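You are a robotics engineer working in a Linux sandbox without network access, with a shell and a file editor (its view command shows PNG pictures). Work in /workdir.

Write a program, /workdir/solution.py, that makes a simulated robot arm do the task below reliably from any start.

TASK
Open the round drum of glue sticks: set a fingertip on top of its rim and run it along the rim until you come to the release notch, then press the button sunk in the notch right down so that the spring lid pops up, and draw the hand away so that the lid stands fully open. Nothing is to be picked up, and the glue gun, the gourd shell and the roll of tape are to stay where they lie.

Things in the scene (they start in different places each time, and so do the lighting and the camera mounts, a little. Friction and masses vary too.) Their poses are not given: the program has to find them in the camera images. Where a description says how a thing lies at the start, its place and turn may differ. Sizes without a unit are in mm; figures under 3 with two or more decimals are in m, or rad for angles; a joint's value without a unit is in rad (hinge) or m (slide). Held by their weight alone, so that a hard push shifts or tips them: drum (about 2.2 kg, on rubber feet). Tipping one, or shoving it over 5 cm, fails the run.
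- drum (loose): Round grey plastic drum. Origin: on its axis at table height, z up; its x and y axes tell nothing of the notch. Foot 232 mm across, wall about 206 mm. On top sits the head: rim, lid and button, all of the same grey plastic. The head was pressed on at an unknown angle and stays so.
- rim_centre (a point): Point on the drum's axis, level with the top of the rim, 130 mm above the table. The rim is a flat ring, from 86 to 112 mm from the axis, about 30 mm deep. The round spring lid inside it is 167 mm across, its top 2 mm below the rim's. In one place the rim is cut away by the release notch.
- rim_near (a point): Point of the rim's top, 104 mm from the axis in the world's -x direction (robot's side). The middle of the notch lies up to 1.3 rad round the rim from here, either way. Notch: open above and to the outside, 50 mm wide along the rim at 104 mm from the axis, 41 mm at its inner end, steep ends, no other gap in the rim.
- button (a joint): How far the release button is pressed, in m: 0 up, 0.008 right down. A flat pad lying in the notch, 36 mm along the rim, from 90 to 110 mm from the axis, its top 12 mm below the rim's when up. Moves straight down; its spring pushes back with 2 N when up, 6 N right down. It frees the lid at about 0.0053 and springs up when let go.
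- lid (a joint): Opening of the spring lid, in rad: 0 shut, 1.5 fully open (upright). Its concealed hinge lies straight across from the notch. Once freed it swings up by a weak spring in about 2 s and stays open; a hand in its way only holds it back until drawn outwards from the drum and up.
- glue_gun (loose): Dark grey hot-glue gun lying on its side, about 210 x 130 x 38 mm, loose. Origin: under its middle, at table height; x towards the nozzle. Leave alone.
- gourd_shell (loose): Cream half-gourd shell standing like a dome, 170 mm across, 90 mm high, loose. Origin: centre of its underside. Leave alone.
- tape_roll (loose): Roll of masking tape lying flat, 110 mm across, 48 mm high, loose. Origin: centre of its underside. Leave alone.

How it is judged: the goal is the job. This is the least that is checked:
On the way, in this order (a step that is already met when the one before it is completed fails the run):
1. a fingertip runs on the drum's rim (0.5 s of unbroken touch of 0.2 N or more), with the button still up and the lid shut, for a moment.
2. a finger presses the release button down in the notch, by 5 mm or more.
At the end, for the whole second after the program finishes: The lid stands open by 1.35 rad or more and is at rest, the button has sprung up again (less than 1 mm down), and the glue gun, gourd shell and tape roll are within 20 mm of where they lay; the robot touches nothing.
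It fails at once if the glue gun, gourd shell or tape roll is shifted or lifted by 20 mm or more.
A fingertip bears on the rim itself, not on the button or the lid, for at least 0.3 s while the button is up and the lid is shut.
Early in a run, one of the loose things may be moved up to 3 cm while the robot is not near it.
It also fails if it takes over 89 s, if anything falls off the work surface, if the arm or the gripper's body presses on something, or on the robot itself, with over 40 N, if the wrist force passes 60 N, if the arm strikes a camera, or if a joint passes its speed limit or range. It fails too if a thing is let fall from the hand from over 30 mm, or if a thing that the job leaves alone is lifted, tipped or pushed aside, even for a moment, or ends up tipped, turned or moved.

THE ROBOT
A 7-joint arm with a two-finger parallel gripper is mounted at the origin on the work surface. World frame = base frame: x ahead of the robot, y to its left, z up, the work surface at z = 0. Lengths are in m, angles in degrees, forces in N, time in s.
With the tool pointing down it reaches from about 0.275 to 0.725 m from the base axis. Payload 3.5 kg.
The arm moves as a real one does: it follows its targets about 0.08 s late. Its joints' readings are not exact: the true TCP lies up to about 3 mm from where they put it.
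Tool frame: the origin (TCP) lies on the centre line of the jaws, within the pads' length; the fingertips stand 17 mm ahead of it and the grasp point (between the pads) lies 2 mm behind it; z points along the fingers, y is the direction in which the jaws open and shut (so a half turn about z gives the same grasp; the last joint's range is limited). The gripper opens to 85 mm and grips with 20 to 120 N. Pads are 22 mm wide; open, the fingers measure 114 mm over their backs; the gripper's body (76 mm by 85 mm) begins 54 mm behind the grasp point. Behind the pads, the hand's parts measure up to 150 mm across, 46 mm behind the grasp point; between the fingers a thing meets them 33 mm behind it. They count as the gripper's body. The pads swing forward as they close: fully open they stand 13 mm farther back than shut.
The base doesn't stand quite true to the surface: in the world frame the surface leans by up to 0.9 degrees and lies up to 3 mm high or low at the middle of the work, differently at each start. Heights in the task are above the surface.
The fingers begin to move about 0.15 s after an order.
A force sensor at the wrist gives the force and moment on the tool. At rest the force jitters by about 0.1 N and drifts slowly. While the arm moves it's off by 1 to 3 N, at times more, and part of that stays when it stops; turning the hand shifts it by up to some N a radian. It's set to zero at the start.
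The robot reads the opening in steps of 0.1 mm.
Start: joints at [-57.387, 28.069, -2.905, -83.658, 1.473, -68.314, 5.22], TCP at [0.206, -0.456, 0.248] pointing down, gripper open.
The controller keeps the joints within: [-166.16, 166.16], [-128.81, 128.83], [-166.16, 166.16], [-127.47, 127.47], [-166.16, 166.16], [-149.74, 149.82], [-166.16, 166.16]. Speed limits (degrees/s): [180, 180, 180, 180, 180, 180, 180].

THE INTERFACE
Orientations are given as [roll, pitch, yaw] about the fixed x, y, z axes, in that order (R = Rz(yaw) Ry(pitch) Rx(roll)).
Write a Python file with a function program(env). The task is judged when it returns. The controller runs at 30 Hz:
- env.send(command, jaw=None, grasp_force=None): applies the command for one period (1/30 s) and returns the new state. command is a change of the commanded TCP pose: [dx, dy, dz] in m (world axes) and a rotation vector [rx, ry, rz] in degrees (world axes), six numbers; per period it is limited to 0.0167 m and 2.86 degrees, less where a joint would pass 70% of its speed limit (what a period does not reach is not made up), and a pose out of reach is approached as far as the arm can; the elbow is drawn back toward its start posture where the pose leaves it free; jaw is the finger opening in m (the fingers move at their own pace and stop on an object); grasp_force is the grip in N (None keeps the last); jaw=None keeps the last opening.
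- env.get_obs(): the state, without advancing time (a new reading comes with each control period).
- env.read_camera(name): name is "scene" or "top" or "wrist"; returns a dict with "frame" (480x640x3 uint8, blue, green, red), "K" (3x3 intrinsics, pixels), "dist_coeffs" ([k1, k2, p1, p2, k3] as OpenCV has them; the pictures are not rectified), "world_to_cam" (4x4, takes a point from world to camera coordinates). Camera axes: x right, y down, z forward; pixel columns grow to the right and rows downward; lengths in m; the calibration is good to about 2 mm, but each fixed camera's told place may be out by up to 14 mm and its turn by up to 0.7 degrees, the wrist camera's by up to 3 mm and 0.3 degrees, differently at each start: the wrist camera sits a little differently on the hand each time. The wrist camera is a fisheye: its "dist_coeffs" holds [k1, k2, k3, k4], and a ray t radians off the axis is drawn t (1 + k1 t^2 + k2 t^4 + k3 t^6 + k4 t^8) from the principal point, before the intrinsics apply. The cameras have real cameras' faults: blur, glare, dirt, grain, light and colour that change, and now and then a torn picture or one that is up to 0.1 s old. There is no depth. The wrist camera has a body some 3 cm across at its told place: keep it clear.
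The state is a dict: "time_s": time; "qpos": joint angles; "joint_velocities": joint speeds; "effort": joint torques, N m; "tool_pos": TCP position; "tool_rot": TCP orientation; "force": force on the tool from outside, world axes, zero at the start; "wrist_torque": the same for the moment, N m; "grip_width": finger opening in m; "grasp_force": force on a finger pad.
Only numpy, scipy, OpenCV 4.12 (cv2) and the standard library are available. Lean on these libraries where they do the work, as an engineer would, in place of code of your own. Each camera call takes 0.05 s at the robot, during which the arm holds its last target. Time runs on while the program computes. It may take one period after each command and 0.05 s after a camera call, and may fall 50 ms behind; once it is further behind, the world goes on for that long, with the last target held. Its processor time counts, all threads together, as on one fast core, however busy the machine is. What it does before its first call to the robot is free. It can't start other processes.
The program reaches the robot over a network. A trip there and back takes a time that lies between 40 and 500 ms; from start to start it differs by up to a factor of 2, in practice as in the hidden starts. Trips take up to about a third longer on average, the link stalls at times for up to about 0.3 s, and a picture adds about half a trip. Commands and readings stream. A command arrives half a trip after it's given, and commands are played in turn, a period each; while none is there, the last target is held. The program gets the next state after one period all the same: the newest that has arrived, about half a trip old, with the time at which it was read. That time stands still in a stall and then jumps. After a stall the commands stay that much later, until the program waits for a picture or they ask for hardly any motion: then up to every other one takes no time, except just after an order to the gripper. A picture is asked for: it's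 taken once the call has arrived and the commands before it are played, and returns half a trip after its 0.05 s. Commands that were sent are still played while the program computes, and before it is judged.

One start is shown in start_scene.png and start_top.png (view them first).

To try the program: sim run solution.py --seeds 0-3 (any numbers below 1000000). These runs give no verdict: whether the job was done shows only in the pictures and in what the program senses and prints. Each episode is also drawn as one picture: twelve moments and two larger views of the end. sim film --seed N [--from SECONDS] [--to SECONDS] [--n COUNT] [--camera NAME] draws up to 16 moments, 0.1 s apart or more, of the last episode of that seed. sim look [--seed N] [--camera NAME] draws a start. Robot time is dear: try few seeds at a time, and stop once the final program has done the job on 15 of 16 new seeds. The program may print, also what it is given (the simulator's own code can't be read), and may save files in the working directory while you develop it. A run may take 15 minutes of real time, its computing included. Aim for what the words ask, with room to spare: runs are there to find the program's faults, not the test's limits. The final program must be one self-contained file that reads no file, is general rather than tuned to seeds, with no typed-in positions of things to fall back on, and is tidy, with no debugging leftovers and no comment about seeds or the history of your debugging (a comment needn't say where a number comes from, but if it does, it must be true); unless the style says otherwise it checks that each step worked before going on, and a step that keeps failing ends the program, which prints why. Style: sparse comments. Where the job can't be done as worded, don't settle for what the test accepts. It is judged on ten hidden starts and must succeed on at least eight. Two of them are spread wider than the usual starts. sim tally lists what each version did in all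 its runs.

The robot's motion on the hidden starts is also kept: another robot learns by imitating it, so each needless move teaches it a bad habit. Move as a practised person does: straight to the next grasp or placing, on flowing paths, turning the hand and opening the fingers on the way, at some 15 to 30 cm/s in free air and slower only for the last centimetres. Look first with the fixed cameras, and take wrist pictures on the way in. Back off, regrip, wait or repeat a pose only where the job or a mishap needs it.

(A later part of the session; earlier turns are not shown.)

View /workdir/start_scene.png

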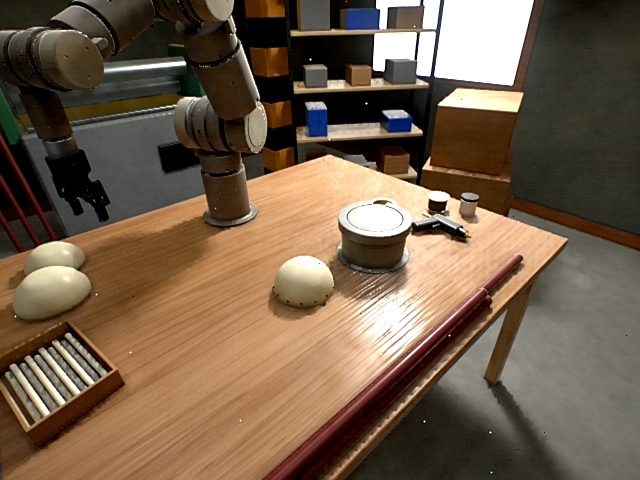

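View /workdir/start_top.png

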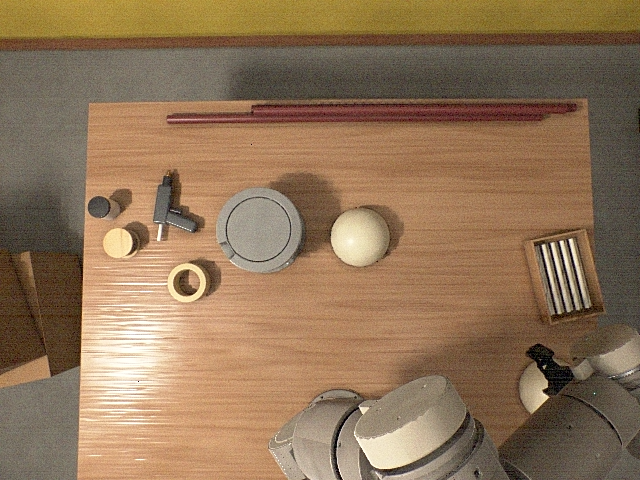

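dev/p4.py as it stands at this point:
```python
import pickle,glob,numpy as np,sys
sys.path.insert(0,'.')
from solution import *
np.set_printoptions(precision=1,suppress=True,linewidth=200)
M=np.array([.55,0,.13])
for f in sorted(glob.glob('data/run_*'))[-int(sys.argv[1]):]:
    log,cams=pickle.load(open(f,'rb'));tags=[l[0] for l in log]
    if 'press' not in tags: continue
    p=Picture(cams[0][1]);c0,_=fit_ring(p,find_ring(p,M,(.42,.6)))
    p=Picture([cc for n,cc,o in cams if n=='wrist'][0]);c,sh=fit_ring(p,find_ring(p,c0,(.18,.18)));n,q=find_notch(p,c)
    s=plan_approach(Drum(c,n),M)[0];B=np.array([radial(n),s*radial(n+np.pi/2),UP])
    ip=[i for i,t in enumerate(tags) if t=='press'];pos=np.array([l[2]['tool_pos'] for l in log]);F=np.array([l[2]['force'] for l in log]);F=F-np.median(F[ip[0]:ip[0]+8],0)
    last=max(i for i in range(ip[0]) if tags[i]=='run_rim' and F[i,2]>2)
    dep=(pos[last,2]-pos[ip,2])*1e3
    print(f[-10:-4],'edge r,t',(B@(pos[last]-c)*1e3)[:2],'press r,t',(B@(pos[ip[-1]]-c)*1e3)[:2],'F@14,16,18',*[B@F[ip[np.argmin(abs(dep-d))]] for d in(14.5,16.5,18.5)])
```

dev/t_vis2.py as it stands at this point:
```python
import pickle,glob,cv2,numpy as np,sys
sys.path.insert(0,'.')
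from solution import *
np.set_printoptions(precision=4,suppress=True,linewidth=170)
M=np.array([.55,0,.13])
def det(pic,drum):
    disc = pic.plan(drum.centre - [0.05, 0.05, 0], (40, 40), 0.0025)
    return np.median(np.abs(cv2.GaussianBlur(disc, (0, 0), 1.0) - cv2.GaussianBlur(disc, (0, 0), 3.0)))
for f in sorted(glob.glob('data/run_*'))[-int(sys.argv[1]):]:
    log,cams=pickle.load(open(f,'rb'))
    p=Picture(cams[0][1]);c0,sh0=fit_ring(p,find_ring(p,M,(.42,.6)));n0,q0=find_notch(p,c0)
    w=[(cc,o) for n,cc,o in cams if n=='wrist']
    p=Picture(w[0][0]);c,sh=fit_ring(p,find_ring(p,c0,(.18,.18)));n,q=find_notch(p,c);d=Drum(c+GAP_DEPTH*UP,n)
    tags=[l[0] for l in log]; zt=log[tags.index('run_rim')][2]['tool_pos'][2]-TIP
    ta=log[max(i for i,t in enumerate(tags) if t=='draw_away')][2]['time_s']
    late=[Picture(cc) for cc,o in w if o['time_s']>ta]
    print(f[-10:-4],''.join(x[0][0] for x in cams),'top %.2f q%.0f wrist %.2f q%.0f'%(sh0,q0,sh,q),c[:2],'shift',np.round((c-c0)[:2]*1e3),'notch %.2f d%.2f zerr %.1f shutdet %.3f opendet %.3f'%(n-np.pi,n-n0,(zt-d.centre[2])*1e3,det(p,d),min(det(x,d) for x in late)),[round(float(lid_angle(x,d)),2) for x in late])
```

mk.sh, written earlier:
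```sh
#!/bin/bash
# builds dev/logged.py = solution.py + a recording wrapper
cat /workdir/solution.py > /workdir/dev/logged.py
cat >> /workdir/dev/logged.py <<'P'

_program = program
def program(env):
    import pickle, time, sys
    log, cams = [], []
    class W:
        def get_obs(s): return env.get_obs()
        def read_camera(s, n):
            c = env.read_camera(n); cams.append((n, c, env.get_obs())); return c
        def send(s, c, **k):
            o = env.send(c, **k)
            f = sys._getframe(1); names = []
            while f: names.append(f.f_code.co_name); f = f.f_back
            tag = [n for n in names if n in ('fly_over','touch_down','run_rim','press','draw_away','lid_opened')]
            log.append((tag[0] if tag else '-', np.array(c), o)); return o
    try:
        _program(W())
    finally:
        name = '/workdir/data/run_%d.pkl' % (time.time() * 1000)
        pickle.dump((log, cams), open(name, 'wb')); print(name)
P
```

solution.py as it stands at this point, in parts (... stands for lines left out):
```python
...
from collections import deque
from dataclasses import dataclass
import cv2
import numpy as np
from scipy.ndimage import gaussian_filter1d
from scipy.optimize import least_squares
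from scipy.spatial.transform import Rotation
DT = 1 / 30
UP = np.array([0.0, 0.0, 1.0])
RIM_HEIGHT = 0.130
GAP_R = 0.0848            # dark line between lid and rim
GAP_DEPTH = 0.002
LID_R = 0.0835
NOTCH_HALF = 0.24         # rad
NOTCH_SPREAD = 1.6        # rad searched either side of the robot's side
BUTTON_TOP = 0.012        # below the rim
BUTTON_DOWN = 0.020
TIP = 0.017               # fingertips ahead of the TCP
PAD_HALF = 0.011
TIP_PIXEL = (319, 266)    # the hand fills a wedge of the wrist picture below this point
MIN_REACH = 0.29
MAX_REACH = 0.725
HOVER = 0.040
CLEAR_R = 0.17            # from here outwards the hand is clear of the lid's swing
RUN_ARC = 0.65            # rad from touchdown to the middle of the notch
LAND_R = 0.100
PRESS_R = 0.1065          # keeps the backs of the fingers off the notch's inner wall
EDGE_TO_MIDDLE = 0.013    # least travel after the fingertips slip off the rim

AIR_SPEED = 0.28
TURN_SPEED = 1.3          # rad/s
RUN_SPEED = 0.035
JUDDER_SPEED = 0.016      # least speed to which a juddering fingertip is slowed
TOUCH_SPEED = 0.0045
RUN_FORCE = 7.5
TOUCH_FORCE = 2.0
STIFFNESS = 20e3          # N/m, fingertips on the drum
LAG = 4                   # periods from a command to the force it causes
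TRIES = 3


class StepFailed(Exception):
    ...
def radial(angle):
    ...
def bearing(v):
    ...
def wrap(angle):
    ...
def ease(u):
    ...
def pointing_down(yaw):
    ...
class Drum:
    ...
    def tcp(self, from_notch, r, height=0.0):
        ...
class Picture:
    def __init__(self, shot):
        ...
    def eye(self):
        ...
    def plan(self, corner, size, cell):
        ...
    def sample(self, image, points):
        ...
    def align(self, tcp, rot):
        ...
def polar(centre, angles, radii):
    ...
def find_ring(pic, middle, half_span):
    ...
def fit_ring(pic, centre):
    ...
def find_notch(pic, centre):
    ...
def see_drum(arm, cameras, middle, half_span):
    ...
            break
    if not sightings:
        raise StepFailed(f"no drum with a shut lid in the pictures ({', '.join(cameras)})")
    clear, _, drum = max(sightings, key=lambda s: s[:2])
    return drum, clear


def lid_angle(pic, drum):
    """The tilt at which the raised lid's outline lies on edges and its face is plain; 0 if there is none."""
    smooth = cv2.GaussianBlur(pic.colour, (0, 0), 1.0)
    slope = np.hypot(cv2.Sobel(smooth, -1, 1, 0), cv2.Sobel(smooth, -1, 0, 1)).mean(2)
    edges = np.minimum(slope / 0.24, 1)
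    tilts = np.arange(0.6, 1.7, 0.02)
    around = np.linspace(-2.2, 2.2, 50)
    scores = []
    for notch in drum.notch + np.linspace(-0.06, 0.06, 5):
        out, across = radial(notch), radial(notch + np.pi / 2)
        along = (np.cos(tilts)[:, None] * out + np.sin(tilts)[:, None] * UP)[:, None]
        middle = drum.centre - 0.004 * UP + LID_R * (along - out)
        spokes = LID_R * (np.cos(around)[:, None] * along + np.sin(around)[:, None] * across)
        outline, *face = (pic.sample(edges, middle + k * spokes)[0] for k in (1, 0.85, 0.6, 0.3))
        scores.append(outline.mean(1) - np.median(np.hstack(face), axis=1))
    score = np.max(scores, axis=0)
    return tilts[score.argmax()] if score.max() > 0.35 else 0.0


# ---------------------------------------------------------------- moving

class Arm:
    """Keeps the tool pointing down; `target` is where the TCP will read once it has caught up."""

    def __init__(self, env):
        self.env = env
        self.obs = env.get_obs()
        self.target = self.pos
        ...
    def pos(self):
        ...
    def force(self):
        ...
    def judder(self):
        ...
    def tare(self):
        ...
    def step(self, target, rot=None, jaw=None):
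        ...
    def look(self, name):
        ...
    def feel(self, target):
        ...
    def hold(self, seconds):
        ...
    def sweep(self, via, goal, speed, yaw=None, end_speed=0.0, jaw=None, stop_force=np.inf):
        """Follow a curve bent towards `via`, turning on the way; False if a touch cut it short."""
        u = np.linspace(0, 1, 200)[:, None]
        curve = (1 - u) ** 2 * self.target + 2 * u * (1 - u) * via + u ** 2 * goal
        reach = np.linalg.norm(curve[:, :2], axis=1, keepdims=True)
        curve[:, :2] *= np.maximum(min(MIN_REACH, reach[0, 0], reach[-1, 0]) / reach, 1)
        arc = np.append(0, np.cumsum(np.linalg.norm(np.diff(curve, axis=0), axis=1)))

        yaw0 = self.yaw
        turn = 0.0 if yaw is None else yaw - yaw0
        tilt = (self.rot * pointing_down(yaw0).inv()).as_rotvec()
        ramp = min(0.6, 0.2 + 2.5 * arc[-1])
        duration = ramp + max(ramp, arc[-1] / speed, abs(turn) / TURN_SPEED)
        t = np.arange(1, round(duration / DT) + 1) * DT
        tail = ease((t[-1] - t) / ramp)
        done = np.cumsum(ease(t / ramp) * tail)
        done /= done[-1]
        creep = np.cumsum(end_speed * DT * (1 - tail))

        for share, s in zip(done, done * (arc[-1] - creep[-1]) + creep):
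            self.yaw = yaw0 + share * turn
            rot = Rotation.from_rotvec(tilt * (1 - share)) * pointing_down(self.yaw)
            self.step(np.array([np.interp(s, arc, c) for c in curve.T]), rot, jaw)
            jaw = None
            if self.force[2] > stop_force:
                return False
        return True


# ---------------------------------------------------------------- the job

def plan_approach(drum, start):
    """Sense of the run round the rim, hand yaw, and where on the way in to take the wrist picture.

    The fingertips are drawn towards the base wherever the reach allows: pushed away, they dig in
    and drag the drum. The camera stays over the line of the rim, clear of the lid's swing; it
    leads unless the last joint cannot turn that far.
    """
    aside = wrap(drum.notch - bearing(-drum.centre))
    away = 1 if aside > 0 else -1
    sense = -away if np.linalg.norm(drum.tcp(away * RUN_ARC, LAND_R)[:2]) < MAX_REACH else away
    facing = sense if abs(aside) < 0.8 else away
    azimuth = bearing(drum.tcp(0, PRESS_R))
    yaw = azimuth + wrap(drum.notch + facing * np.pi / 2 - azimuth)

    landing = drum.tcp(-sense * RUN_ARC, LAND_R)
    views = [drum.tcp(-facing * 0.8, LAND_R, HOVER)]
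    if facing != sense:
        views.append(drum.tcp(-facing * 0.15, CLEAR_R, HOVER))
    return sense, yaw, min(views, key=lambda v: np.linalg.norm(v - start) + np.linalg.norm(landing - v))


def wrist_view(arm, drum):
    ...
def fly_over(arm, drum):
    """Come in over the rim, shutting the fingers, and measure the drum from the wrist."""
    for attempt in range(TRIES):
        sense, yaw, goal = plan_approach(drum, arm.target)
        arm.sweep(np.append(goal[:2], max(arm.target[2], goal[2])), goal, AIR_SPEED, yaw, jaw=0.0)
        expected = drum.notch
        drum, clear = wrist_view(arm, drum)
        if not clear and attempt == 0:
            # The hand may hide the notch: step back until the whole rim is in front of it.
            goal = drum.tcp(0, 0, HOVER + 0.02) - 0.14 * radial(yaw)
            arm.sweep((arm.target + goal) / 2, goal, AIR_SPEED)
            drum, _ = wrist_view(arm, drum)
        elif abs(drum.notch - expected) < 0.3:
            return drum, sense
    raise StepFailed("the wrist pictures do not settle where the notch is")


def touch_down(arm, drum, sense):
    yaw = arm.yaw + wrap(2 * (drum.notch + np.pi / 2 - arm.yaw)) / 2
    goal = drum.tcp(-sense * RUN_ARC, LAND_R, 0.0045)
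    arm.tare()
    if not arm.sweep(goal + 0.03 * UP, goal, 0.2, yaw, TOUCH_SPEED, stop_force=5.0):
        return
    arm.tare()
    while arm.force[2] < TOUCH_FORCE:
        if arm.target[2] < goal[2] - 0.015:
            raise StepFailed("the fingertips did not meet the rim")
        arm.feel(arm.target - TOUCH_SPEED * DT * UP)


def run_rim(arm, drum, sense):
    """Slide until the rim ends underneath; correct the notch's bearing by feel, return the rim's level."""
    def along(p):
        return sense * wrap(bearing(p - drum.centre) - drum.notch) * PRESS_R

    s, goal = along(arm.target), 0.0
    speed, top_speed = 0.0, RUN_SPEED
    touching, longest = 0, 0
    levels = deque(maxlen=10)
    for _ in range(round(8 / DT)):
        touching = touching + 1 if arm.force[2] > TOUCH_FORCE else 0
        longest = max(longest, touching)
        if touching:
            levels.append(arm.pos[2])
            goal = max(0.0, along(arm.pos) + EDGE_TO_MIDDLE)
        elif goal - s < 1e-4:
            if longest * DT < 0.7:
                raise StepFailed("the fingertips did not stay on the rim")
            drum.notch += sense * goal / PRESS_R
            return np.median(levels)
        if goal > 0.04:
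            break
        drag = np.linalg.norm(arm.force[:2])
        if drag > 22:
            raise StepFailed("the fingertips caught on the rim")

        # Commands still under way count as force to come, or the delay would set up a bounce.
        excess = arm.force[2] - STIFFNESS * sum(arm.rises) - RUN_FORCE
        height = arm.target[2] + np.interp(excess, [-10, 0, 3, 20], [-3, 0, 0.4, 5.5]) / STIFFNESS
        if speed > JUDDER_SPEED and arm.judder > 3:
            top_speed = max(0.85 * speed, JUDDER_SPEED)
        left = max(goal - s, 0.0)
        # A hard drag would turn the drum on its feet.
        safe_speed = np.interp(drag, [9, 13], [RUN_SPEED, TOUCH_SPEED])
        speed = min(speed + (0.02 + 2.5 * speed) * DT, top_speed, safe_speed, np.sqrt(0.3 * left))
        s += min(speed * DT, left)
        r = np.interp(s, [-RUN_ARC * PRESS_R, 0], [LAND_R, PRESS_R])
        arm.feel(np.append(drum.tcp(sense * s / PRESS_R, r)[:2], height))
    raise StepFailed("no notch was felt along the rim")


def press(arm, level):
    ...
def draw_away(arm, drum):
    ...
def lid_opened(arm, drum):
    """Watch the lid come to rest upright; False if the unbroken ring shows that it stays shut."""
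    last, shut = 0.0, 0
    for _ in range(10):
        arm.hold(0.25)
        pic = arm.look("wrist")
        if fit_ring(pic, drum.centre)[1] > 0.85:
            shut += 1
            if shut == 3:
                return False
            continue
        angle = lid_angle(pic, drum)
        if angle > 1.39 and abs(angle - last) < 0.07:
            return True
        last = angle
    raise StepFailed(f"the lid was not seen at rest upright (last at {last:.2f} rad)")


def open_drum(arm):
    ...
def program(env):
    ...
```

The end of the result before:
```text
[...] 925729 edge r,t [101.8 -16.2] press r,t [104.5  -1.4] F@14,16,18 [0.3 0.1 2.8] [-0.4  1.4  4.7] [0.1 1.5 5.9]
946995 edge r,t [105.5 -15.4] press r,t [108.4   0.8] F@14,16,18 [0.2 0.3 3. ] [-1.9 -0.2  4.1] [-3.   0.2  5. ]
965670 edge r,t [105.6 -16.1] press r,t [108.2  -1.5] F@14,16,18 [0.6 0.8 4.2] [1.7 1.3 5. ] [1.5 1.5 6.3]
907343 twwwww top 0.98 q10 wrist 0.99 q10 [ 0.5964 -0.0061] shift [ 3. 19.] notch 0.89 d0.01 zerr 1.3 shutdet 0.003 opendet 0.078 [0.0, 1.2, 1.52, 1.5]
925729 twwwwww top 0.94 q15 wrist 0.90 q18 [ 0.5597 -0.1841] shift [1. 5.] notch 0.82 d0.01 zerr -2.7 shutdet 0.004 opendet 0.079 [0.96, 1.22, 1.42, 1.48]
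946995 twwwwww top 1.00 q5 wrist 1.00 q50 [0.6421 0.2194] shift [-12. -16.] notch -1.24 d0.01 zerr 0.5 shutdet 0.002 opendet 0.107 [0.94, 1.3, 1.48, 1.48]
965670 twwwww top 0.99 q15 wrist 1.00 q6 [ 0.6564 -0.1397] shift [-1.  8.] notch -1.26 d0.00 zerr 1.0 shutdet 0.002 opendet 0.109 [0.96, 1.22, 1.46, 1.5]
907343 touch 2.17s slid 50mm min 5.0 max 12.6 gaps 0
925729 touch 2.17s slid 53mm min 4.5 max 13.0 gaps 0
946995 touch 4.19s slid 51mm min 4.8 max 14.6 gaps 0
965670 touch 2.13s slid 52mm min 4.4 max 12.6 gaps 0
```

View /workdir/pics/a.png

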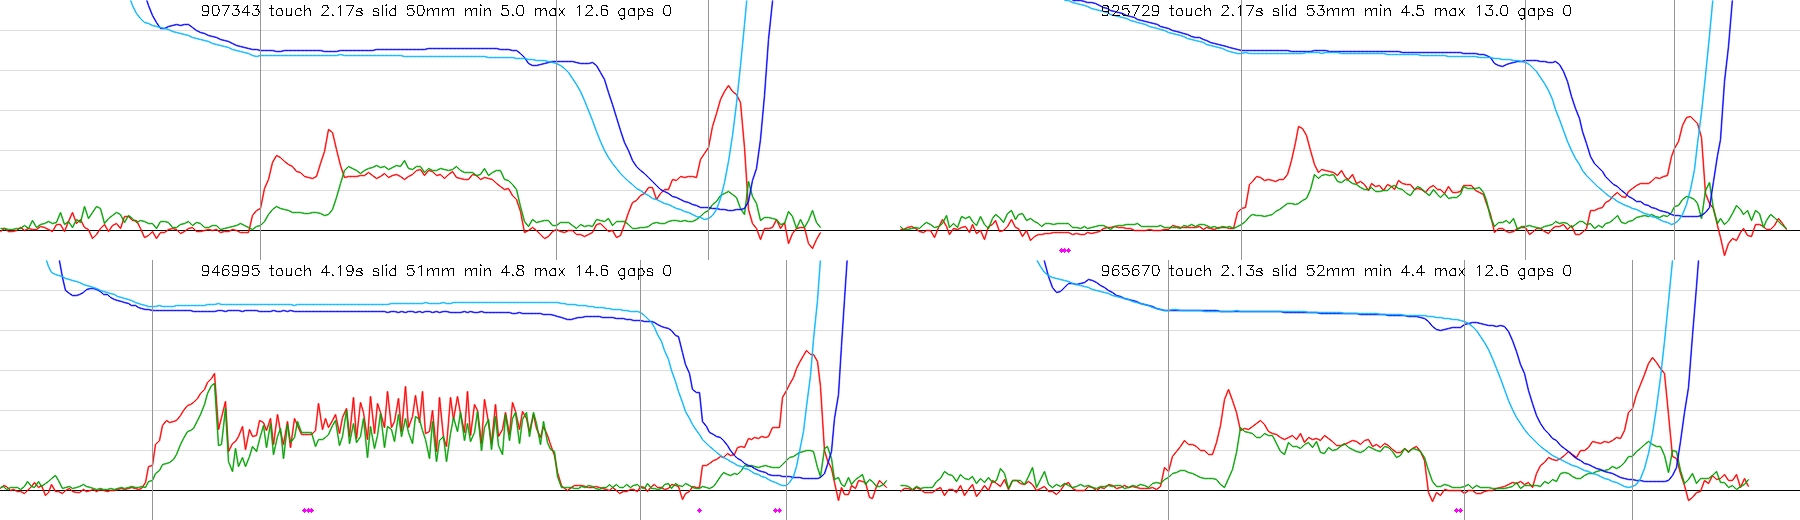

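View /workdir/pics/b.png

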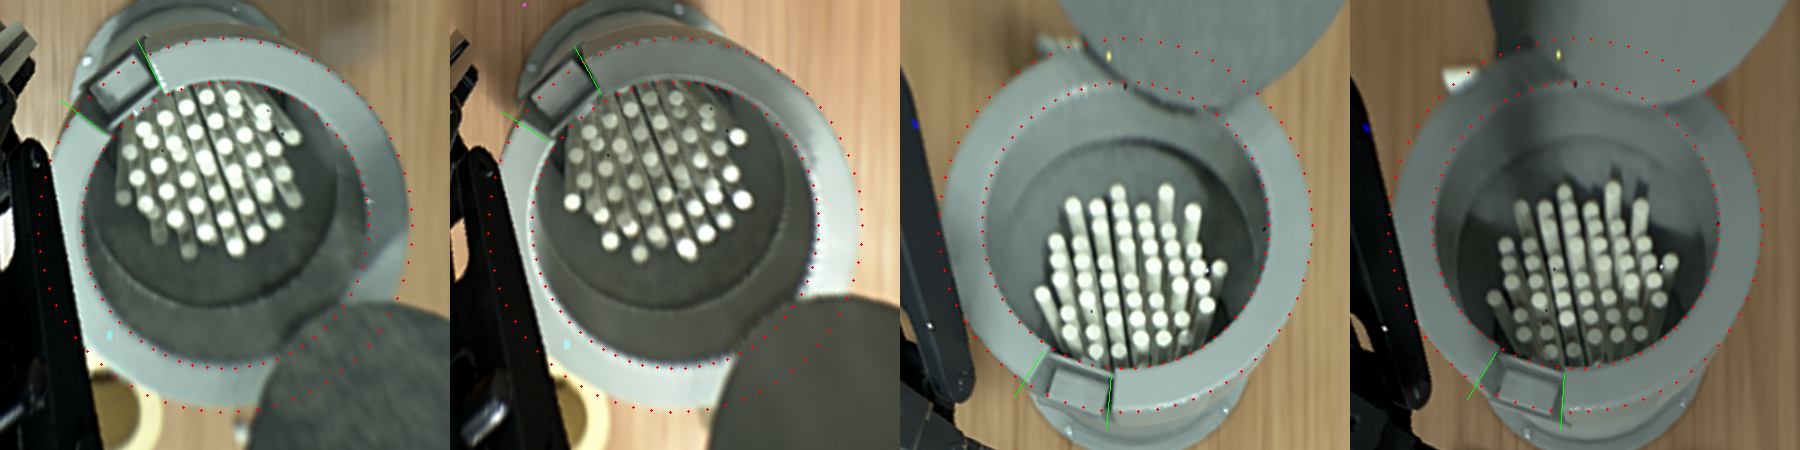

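```bash
cd /workdir; python3 - <<'E'
s=open('solution.py').read()
def rep(a,b):
    global s
    assert s.count(a)==1,a
    s=s.replace(a,b)
rep('''        curve[:, :2] *= np.maximum(min(MIN_REACH, reach[0, 0], reach[-1, 0]) / reach, 1)
''','''        nearest, farthest = min(MIN_REACH, reach[0, 0], reach[-1, 0]), max(MAX_REACH, reach[0, 0])
        curve[:, :2] *= np.clip(reach, nearest, farthest) / reach
''')
rep('''def plan_approach(''','''def within_reach(drum, sense):
    """The wished sense of the run, or the opposite one if its start is too far from the base."""
    return sense if np.linalg.norm(drum.tcp(-sense * RUN_ARC, LAND_R)[:2]) < MAX_REACH else -sense


def plan_approach(''')
rep('''    sense = -away if np.linalg.norm(drum.tcp(away * RUN_ARC, LAND_R)[:2]) < MAX_REACH else away
''','''    sense = within_reach(drum, -away)
''')
rep('''            return drum, sense
''','''            return drum, within_reach(drum, sense)
''')
open('solution.py','w').write(s)
E
md5sum solution.py; sim run solution.py --seeds 200-203; sim run solution.py --seeds 204-207
```

```text
7180f5f52c21414454e23e9c65d6df61  solution.py
seed 200: ran (12.91 s)
  peaks (forces smoothed over 0.04 s; joint_speed as a share of its limit): {'wrist_N': 20.83, 'joint_speed': 0.25}
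  printed:
    Done: button pressed 8.6 mm, lid seen at rest upright.
seed 201: ran (14.99 s)
  peaks (forces smoothed over 0.04 s; joint_speed as a share of its limit): {'wrist_N': 20.75, 'joint_speed': 0.28}
  printed:
    Done: button pressed 7.8 mm, lid seen at rest upright.
seed 202: ran (14.5 s)
  peaks (forces smoothed over 0.04 s; joint_speed as a share of its limit): {'wrist_N': 21.08, 'joint_speed': 0.32}
  printed:
    Done: button pressed 7.9 mm, lid seen at rest upright.
seed 203: ran (17.89 s)
  peaks (forces smoothed over 0.04 s; joint_speed as a share of its limit): {'wrist_N': 21.45, 'joint_speed': 0.33}
  printed:
    Stopped: the lid was not seen at rest upright (last at 1.38 rad).
seed 200 drawn, picture: /workdir/pics/film_52_200.png
seed 201 drawn, picture: /workdir/pics/film_52_201.png
seed 202 drawn, picture: /workdir/pics/film_52_202.png
seed 203 drawn, picture: /workdir/pics/film_52_203.png
4 run
seed 204: ran (14.92 s)
  peaks (forces smoothed over 0.04 s; joint_speed as a share of its limit): {'wrist_N': 11.75, 'joint_speed': 0.24}
  printed:
    Done: button pressed 8.2 mm, lid seen at rest upright.
seed 205: ran (14.62 s)
  peaks (forces smoothed over 0.04 s; joint_speed as a share of its limit): {'wrist_N': 19.72, 'joint_speed': 0.33}
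  printed:
    Done: button pressed 8.0 mm, lid seen at rest upright.
seed 206: ran (15.22 s)
  peaks (forces smoothed over 0.04 s; joint_speed as a share of its limit): {'wrist_N': 15.14, 'joint_speed': 0.17}
  printed:
    Stopped: the lid was not seen at rest upright (last at 0.00 rad).
seed 207: ran (13.39 s)
  peaks (forces smoothed over 0.04 s; joint_speed as a share of its limit): {'wrist_N': 16.48, 'joint_speed': 0.18}
  printed:
    Done: button pressed 7.8 mm, lid seen at rest upright.
seed 204 drawn, picture: /workdir/pics/film_56_204.png
seed 205 drawn, picture: /workdir/pics/film_56_205.png
seed 206 drawn, picture: /workdir/pics/film_56_206.png
seed 207 drawn, picture: /workdir/pics/film_56_207.png
4 run
```

```bash
cd /workdir; dev/mk.sh; for s in 203 206 204; do sim run dev/logged.py --seeds $s; done; python3 dev/p4.py 3; python3 dev/t_vis2.py 3; python3 dev/plot.py 3
python3 - <<'E'
import pickle,glob,numpy as np,cv2
r=[]
for f in sorted(glob.glob('data/run_*'))[-3:-1]:
    log,cams=pickle.load(open(f,'rb'));r.append(np.hstack([cams[1][1]['frame'],cams[-1][1]['frame']]))
cv2.imwrite('pics/b.png',np.vstack(r))
E
```

View /workdir/pics/b.png

View /workdir/pics/a.png

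```text
seed 203: ran (17.94 s, 0.05 s of it while the program computed)
  peaks (forces smoothed over 0.04 s; joint_speed as a share of its limit): {'wrist_N': 21.45, 'joint_speed': 0.33}
  printed:
    Stopped: the lid was not seen at rest upright (last at 1.38 rad).
    /workdir/data/run_1799225076367.pkl
seed 203 drawn, picture: /workdir/pics/film_57_203.png
1 run
seed 206: ran (15.22 s)
  peaks (forces smoothed over 0.04 s; joint_speed as a share of its limit): {'wrist_N': 15.14, 'joint_speed': 0.17}
  printed:
    Stopped: the lid was not seen at rest upright (last at 0.00 rad).
    /workdir/data/run_1799225095017.pkl
seed 206 drawn, picture: /workdir/pics/film_58_206.png
1 run
seed 204: ran (14.97 s, 0.05 s of it while the program computed)
  peaks (forces smoothed over 0.04 s; joint_speed as a share of its limit): {'wrist_N': 11.75, 'joint_speed': 0.24}
  printed:
    Done: button pressed 8.2 mm, lid seen at rest upright.
    /workdir/data/run_1799225111223.pkl
seed 204 drawn, picture: /workdir/pics/film_59_204.png
1 run
076367 edge r,t [101.2 -12. ] press r,t [104.5  -1.2] F@14,16,18 [ 0.2 -1.2  4.1] [ 0.8 -0.1  4.8] [1.3 1.2 7. ]
095017 edge r,t [102.7 -16.3] press r,t [105.5  -0.6] F@14,16,18 [-0.4  1.1  4. ] [-0.   2.3  4.9] [0.3 1.9 5.8]
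111223 edge r,t [104.2 -20.7] press r,t [107.7  -1.1] F@14,16,18 [1.  0.8 3.7] [1.4 1.3 4.4] [2.2 1.4 7.5]
076367 twwwwwwwwwwwww top 1.00 q11 wrist 1.00 q5 [0.5304 0.0097] shift [  4. -19.] notch -0.21 d-0.02 zerr 2.3 shutdet 0.003 opendet 0.079 [1.08, 1.32, 1.48, 1.48, 1.48, 1.48, 1.48, 1.38, 1.48, 1.5]
095017 twwwwwwwwwwww top 0.94 q14 wrist 0.96 q11 [0.5881 0.0295] shift [ 6. -1.] notch 1.44 d0.00 zerr 2.6 shutdet 0.005 opendet 0.088 [0.0, 0.0, 0.0, 0.0, 0.0, 0.0, 0.0, 0.0, 0.0, 0.0]
111223 twwwwwww top 1.00 q3 wrist 1.00 q5 [0.6089 0.1489] shift [-10.   7.] notch -1.02 d0.01 zerr 3.3 shutdet 0.002 opendet 0.094 [0.98, 1.24, 1.5, 1.52]
076367 touch 4.06s slid 55mm min 3.4 max 13.5 gaps 0
095017 touch 2.12s slid 51mm min 4.4 max 13.7 gaps 0
111223 touch 2.33s slid 44mm min 1.6 max 9.0 gaps 0
```

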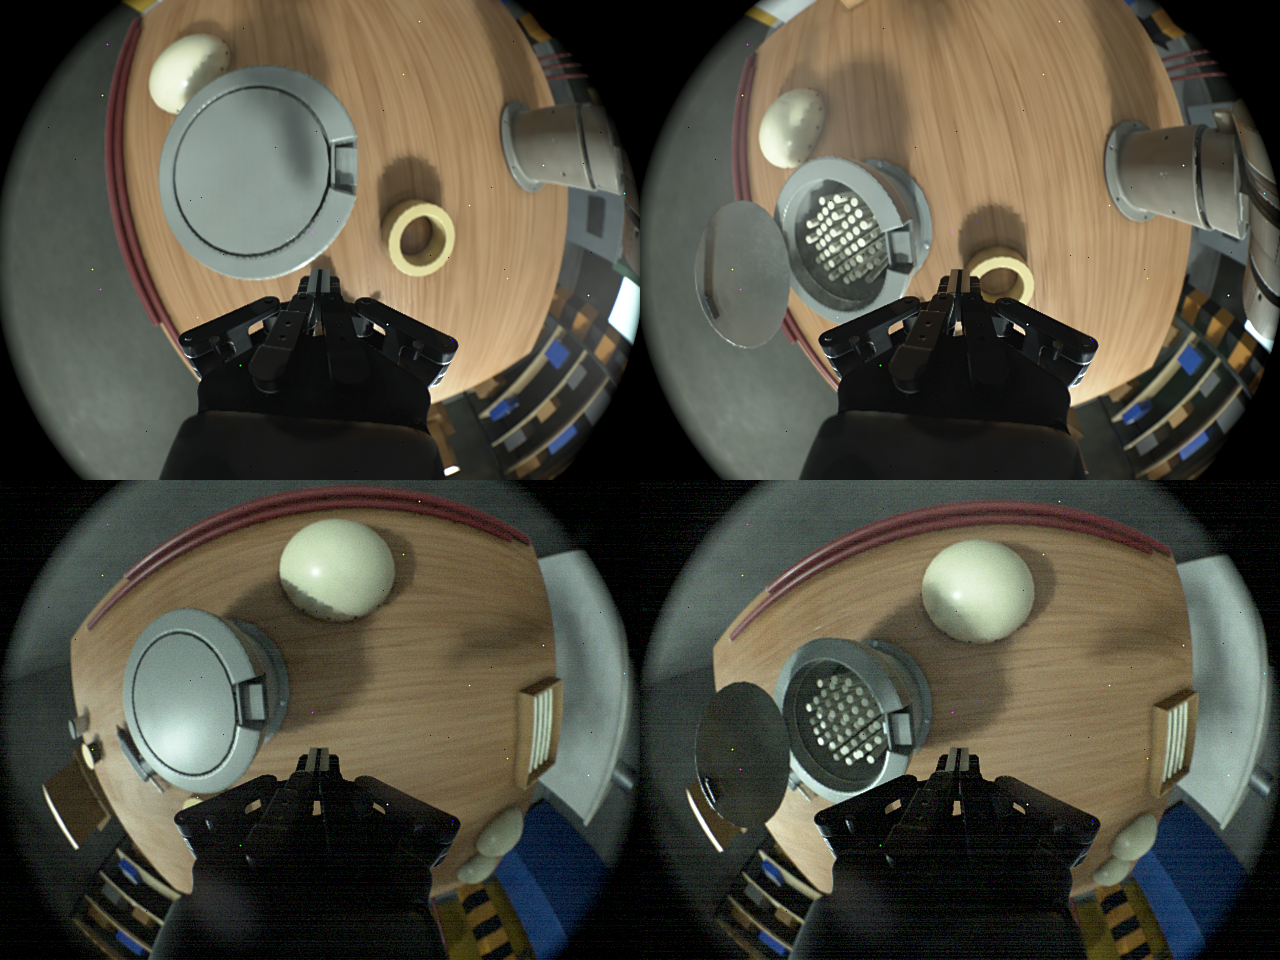

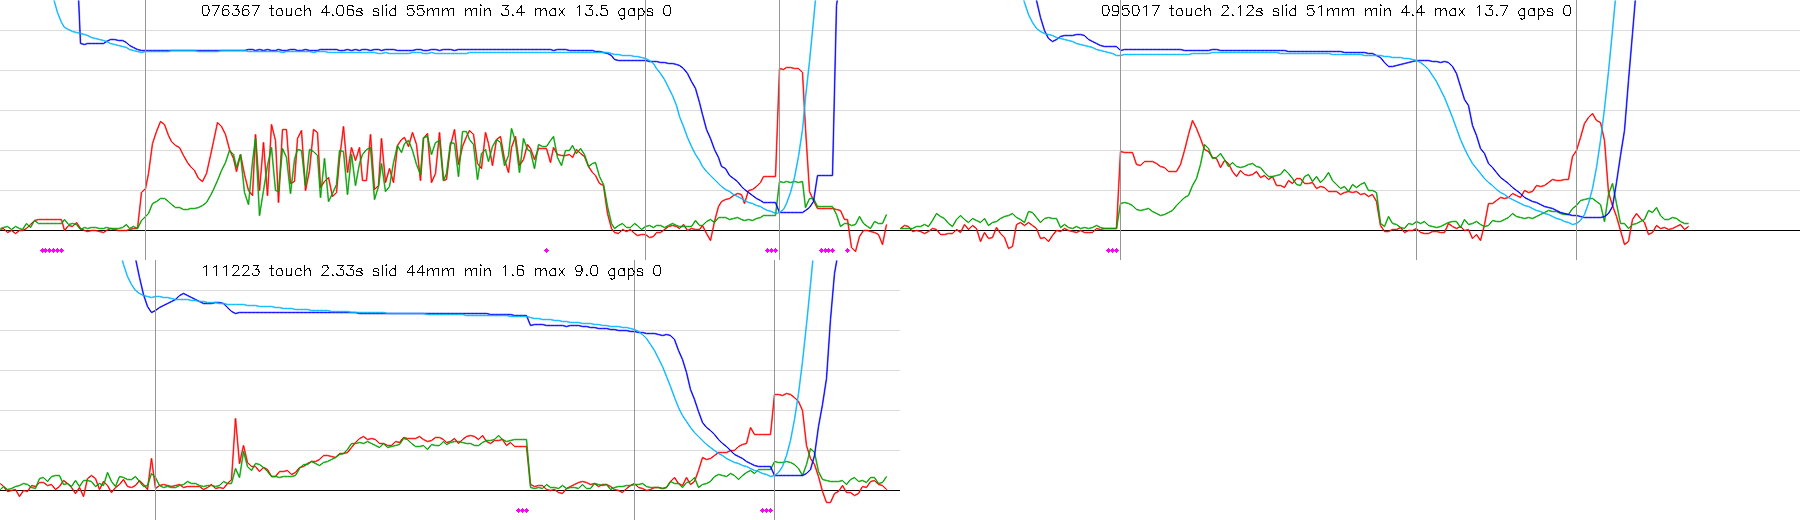

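```bash
cd /workdir; cat > dev/t_lid4.py <<'E'
import pickle,glob,numpy as np,sys,time
sys.path.insert(0,'.')
from solution import *
M=np.array([.55,0,.13])
def P(cc,o):
    p=Picture(cc);p.align(o['tool_pos'],Rotation.from_euler('xyz',o['tool_rot'],degrees=True));return p
tilts = np.arange(0.6, 1.66, 0.02); around = np.linspace(-2.4, 2.4, 96)
def feats(pic,drum,blur):
    smooth = cv2.GaussianBlur(pic.colour, (0, 0), blur) if blur else pic.colour
    out_=[]
    for notch in drum.notch + np.linspace(-0.04, 0.04, 3):
        out, across = radial(notch), radial(notch + np.pi / 2)
        along = (np.cos(tilts)[:, None] * out + np.sin(tilts)[:, None] * UP)[:, None]
        middle = drum.centre - 0.004 * UP + LID_R * (along - out)
        spokes = np.cos(around)[:, None] * along + np.sin(around)[:, None] * across
        out_.append([[pic.sample(smooth, middle + (LID_R*k+d)*spokes)[0] for d in(-.004,-.002,0,.002,.004)] for k in(1,.85,.6,.3)])
    return np.array(out_)
def score(F,sig,sat,mode,w):
    G=gaussian_filter1d(F,sig,axis=4)
    a,b,c=(G[:,:,1],G[:,:,2],G[:,:,3]) if w==0 else (G[:,:,0],G[:,:,2],G[:,:,4])
    e=np.linalg.norm(a-c,axis=-1) if mode==0 else np.maximum(np.linalg.norm(a-b,axis=-1),np.linalg.norm(c-b,axis=-1))
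    e=e/(e+sat)
    return (e[:,0].mean(-1)-e[:,1:].mean((1,3))).max(0)
D=[];seen=set()
for f in sorted(glob.glob('data/run_*')):
    log,cams=pickle.load(open(f,'rb'));tags=[l[0] for l in log]
    if 'press' not in tags or f[-10:-4] in('268151','156807','753736','771265'): continue
    p=Picture(cams[0][1]);c0,_=fit_ring(p,find_ring(p,M,(.42,.6)))
    w=[(cc,o) for n,cc,o in cams if n=='wrist'];t0=log[tags.index('touch_down')][2]['time_s'];t1=log[tags.index('lid_opened')][2]['time_s']
    p=P(*[x for x in w if x[1]['time_s']<=t0][-1]);c,sh=fit_ring(p,find_ring(p,c0,(.18,.18)));n,q=find_notch(p,c)
    late=[x for x in w if x[1]['time_s']>t1];d=Drum(c+GAP_DEPTH*UP,n)
    D.append((f[-10:-4],feats(P(*w[-1]),d,0),feats(P(*late[0]),d,0)))
t=tilts
for sig in(1.5,3):
 for sat in(.05,.15):
  for mode in(0,1):
   for w in(0,1):
        mg=[];mg2=[];top=[];ang=[]
        for k,F,F0 in D:
            s=score(F,sig,sat,mode,w);mg.append((s[t>1.39].max()-s[t<1.35].max())/s.max());top.append(s.max());ang.append(t[s.argmax()])
            s=score(F0,sig,sat,mode,w);mg2.append((s[t<1.35].max()-s[t>1.39].max())/s.max())
        o=np.argsort(mg)[:3];print(sig,sat,mode,w,[(D[i][0],round(float(mg[i]),2)) for i in o],'min score %.2f'%min(top),'ang %.2f %.2f'%(min(ang),max(ang)),'early',np.round(np.sort(mg2)[:2],2))
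E
python3 dev/t_lid4.py
```

```text
1.5 0.05 0 0 [('555150', 0.11), ('555130', 0.13), ('552919', 0.15)] min score 0.31 ang 1.38 1.54 early [0.92 0.92]
1.5 0.05 0 1 [('076367', 0.04), ('552919', 0.07), ('555130', 0.09)] min score 0.30 ang 1.38 1.58 early [0.89 0.9 ]
1.5 0.05 1 0 [('555130', 0.15), ('555150', 0.16), ('942443', 0.18)] min score 0.29 ang 1.46 1.54 early [0.9  0.96]
1.5 0.05 1 1 [('555130', 0.06), ('076367', 0.06), ('737097', 0.09)] min score 0.26 ang 1.38 1.58 early [0.88 0.95]
1.5 0.15 0 0 [('555130', 0.14), ('555150', 0.14), ('552919', 0.18)] min score 0.32 ang 1.42 1.54 early [0.91 0.94]
1.5 0.15 0 1 [('076367', 0.08), ('555130', 0.1), ('737097', 0.12)] min score 0.37 ang 1.38 1.54 early [0.9  0.94]
1.5 0.15 1 0 [('555130', 0.16), ('737097', 0.19), ('555150', 0.2)] min score 0.30 ang 1.42 1.54 early [0.9  0.96]
1.5 0.15 1 1 [('555130', 0.07), ('076367', 0.09), ('737097', 0.09)] min score 0.35 ang 1.38 1.58 early [0.88 0.98]
3 0.05 0 0 [('555130', 0.04), ('555150', 0.06), ('552919', 0.1)] min score 0.39 ang 1.38 1.54 early [0.88 0.88]
3 0.05 0 1 [('076367', 0.03), ('737097', 0.05), ('555130', 0.06)] min score 0.37 ang 1.38 1.60 early [0.86 0.88]
3 0.05 1 0 [('555130', 0.07), ('555150', 0.13), ('942443', 0.15)] min score 0.36 ang 1.38 1.52 early [0.86 0.93]
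3 0.05 1 1 [('555130', 0.02), ('076367', 0.05), ('552919', 0.05)] min score 0.33 ang 1.38 1.58 early [0.84 0.9 ]
3 0.15 0 0 [('555130', 0.09), ('555150', 0.11), ('552919', 0.15)] min score 0.32 ang 1.40 1.54 early [0.9  0.92]
3 0.15 0 1 [('555130', 0.07), ('737097', 0.08), ('076367', 0.08)] min score 0.35 ang 1.38 1.56 early [0.9  0.91]
3 0.15 1 0 [('555130', 0.13), ('737097', 0.16), ('555150', 0.18)] min score 0.28 ang 1.40 1.52 early [0.89 0.96]
3 0.15 1 1 [('555130', 0.02), ('737097', 0.06), ('076367', 0.1)] min score 0.33 ang 1.38 1.58 early [0.88 0.96]
```

```bash
cd /workdir; python3 - <<'E'
s=open('solution.py').read()
def rep(a,b):
    global s
    assert s.count(a)==1,a
    s=s.replace(a,b)
a=s.index('def lid_angle');b=s.index('# ---------------------------------------------------------------- moving')
s=s[:a]+'''def lid_angle(pic, drum):
    """The tilt at which the raised lid's outline follows edges and its face is plain; 0 if there is none."""
    def edge_along(middle, spokes, r):
        inner, on, outer = (gaussian_filter1d(pic.sample(pic.colour, middle + (r + d) * spokes)[0], 1.5, axis=1)
                            for d in (-0.002, 0, 0.002))
        step = np.maximum(np.linalg.norm(inner - on, axis=2), np.linalg.norm(outer - on, axis=2))
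        return (step / (step + 0.08)).mean(1)

    tilts = np.arange(0.8, 1.66, 0.02)
    around = np.linspace(-2.4, 2.4, 96)
    scores = []
    for notch in drum.notch + np.array([-0.04, 0, 0.04]):
        out, across = radial(notch), radial(notch + np.pi / 2)
        along = (np.cos(tilts)[:, None] * out + np.sin(tilts)[:, None] * UP)[:, None]
        middle = drum.centre - 0.004 * UP + LID_R * (along - out)
        spokes = np.cos(around)[:, None] * along + np.sin(around)[:, None] * across
        outline, *face = (edge_along(middle, spokes, k * LID_R) for k in (1, 0.85, 0.6, 0.3))
        scores.append(outline - np.mean(face, axis=0))
    score = np.max(scores, axis=0)
    return tilts[score.argmax()] if score.max() > 0.15 else 0.0


'''+s[b:]
a=s.index('def touch_down');b=s.index('def run_rim')
s=s[:a]+'''def touch_down(arm, drum, sense):
    yaw = arm.yaw + wrap(2 * (drum.notch + np.pi / 2 - arm.yaw)) / 2
    rim = drum.tcp(-sense * RUN_ARC, LAND_R)
    arm.tare()
    if arm.sweep(rim + 0.035 * UP, rim + 0.008 * UP, 0.2, yaw, NEAR_SPEED, stop_force=5.0):
        arm.tare()
    while min(arm.force[2], arm.forces[-2][2] - arm.zero[2] + 1) < TOUCH_FORCE:
        height = arm.target[2] - rim[2]
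        if height < -0.012:
            raise StepFailed("the fingertips did not meet the rim")
        speed = np.interp(height, [0.003, 0.007], [TOUCH_SPEED, NEAR_SPEED])
        arm.feel(arm.target - speed * DT * UP)


'''.replace("min(arm.force[2], arm.forces[-2][2] - arm.zero[2] + 1)","arm.force[2]")+s[b:]
rep('TOUCH_SPEED = 0.0045\n','NEAR_SPEED = 0.012\nTOUCH_SPEED = 0.0045\n')
rep('arm.hold(0.25)','arm.hold(0.2)')
open('solution.py','w').write(s)
E
python3 dev/t_shut2.py | awk '{print $1,$(NF-1),$NF}' | column -c 160; dev/mk.sh; for s in 203 206 204 1; do sim run dev/logged.py --seeds $s; done; python3 dev/p4.py 4; python3 dev/t_vis2.py 4; python3 dev/plot.py 4
```

View /workdir/pics/a.png

```text
seed 203: ran (14.99 s)
  peaks (forces smoothed over 0.04 s; joint_speed as a share of its limit): {'wrist_N': 22.34, 'joint_speed': 0.33}
  printed:
    Done: button pressed 7.8 mm, lid seen at rest upright.
    /workdir/data/run_1799225202438.pkl
seed 203 drawn, picture: /workdir/pics/film_60_203.png
1 run
seed 206: ran (13.01 s, 0.05 s of it while the program computed)
  peaks (forces smoothed over 0.04 s; joint_speed as a share of its limit): {'wrist_N': 14.88, 'joint_speed': 0.16}
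  printed:
    Done: button pressed 8.4 mm, lid seen at rest upright.
    /workdir/data/run_1799225220969.pkl
seed 206 drawn, picture: /workdir/pics/film_61_206.png
1 run
seed 204: ran (13.81 s, 0.05 s of it while the program computed)
  peaks (forces smoothed over 0.04 s; joint_speed as a share of its limit): {'wrist_N': 15.23, 'joint_speed': 0.24}
  printed:
    Done: button pressed 8.1 mm, lid seen at rest upright.
    /workdir/data/run_1799225239600.pkl
seed 204 drawn, picture: /workdir/pics/film_62_204.png
1 run
seed 1: ran (14.94 s, 0.05 s of it while the program computed)
  peaks (forces smoothed over 0.04 s; joint_speed as a share of its limit): {'wrist_N': 19.26, 'joint_speed': 0.33}
  printed:
    Done: button pressed 7.9 mm, lid seen at rest upright.
    /workdir/data/run_1799225261558.pkl
seed 1 drawn, picture: /workdir/pics/film_63_1.png
1 run
202438 edge r,t [101.4 -13.2] press r,t [104.5  -1.2] F@14,16,18 [ 0.4 -0.7  3.7] [1.  0.4 4.3] [1.3 1.  6.2]
220969 edge r,t [103.  -15.4] press r,t [105.5  -0.7] F@14,16,18 [-0.2  1.   4.1] [0.2 1.2 4.1] [0.1 1.7 5.8]
239600 edge r,t [105.2 -16.9] press r,t [107.7  -1. ] F@14,16,18 [0.8 0.4 3.8] [0.9 0.6 4.3] [1.7 1.2 6.8]
261558 edge r,t [104.1 -14.8] press r,t [106.7  -1.2] F@14,16,18 [ 0.6 -0.2  4.1] [1.  0.5 4.7] [1.5 0.4 5.8]
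202438 twwwwwww top 1.00 q11 wrist 1.00 q5 [0.5304 0.0097] shift [  4. -19.] notch -0.21 d-0.02 zerr 2.3 shutdet 0.003 opendet 0.076 [0.96, 1.2, 1.42, 1.4]
220969 twwwwwww top 0.94 q14 wrist 0.96 q11 [0.5881 0.0295] shift [ 6. -1.] notch 1.44 d0.00 zerr 2.7 shutdet 0.005 opendet 0.087 [0.9, 1.1, 1.3, 1.48, 1.48]
239600 twwwwww top 1.00 q3 wrist 1.00 q5 [0.6089 0.1489] shift [-10.   7.] notch -1.02 d0.01 zerr 3.0 shutdet 0.002 opendet 0.096 [1.02, 1.26, 1.46, 1.52]
261558 twwwwww top 0.94 q9 wrist 1.00 q19 [0.5275 0.1518] shift [ 12. -14.] notch -0.08 d0.01 zerr 1.6 shutdet 0.002 opendet 0.060 [0.9, 1.12, 1.32, 1.48, 1.48]
202438 touch 4.03s slid 54mm min 3.2 max 14.3 gaps 0
220969 touch 2.12s slid 52mm min 3.0 max 12.9 gaps 0
239600 touch 2.15s slid 51mm min 4.5 max 10.2 gaps 0
261558 touch 3.83s slid 53mm min 2.7 max 12.1 gaps 0
bash: column: command not found
```

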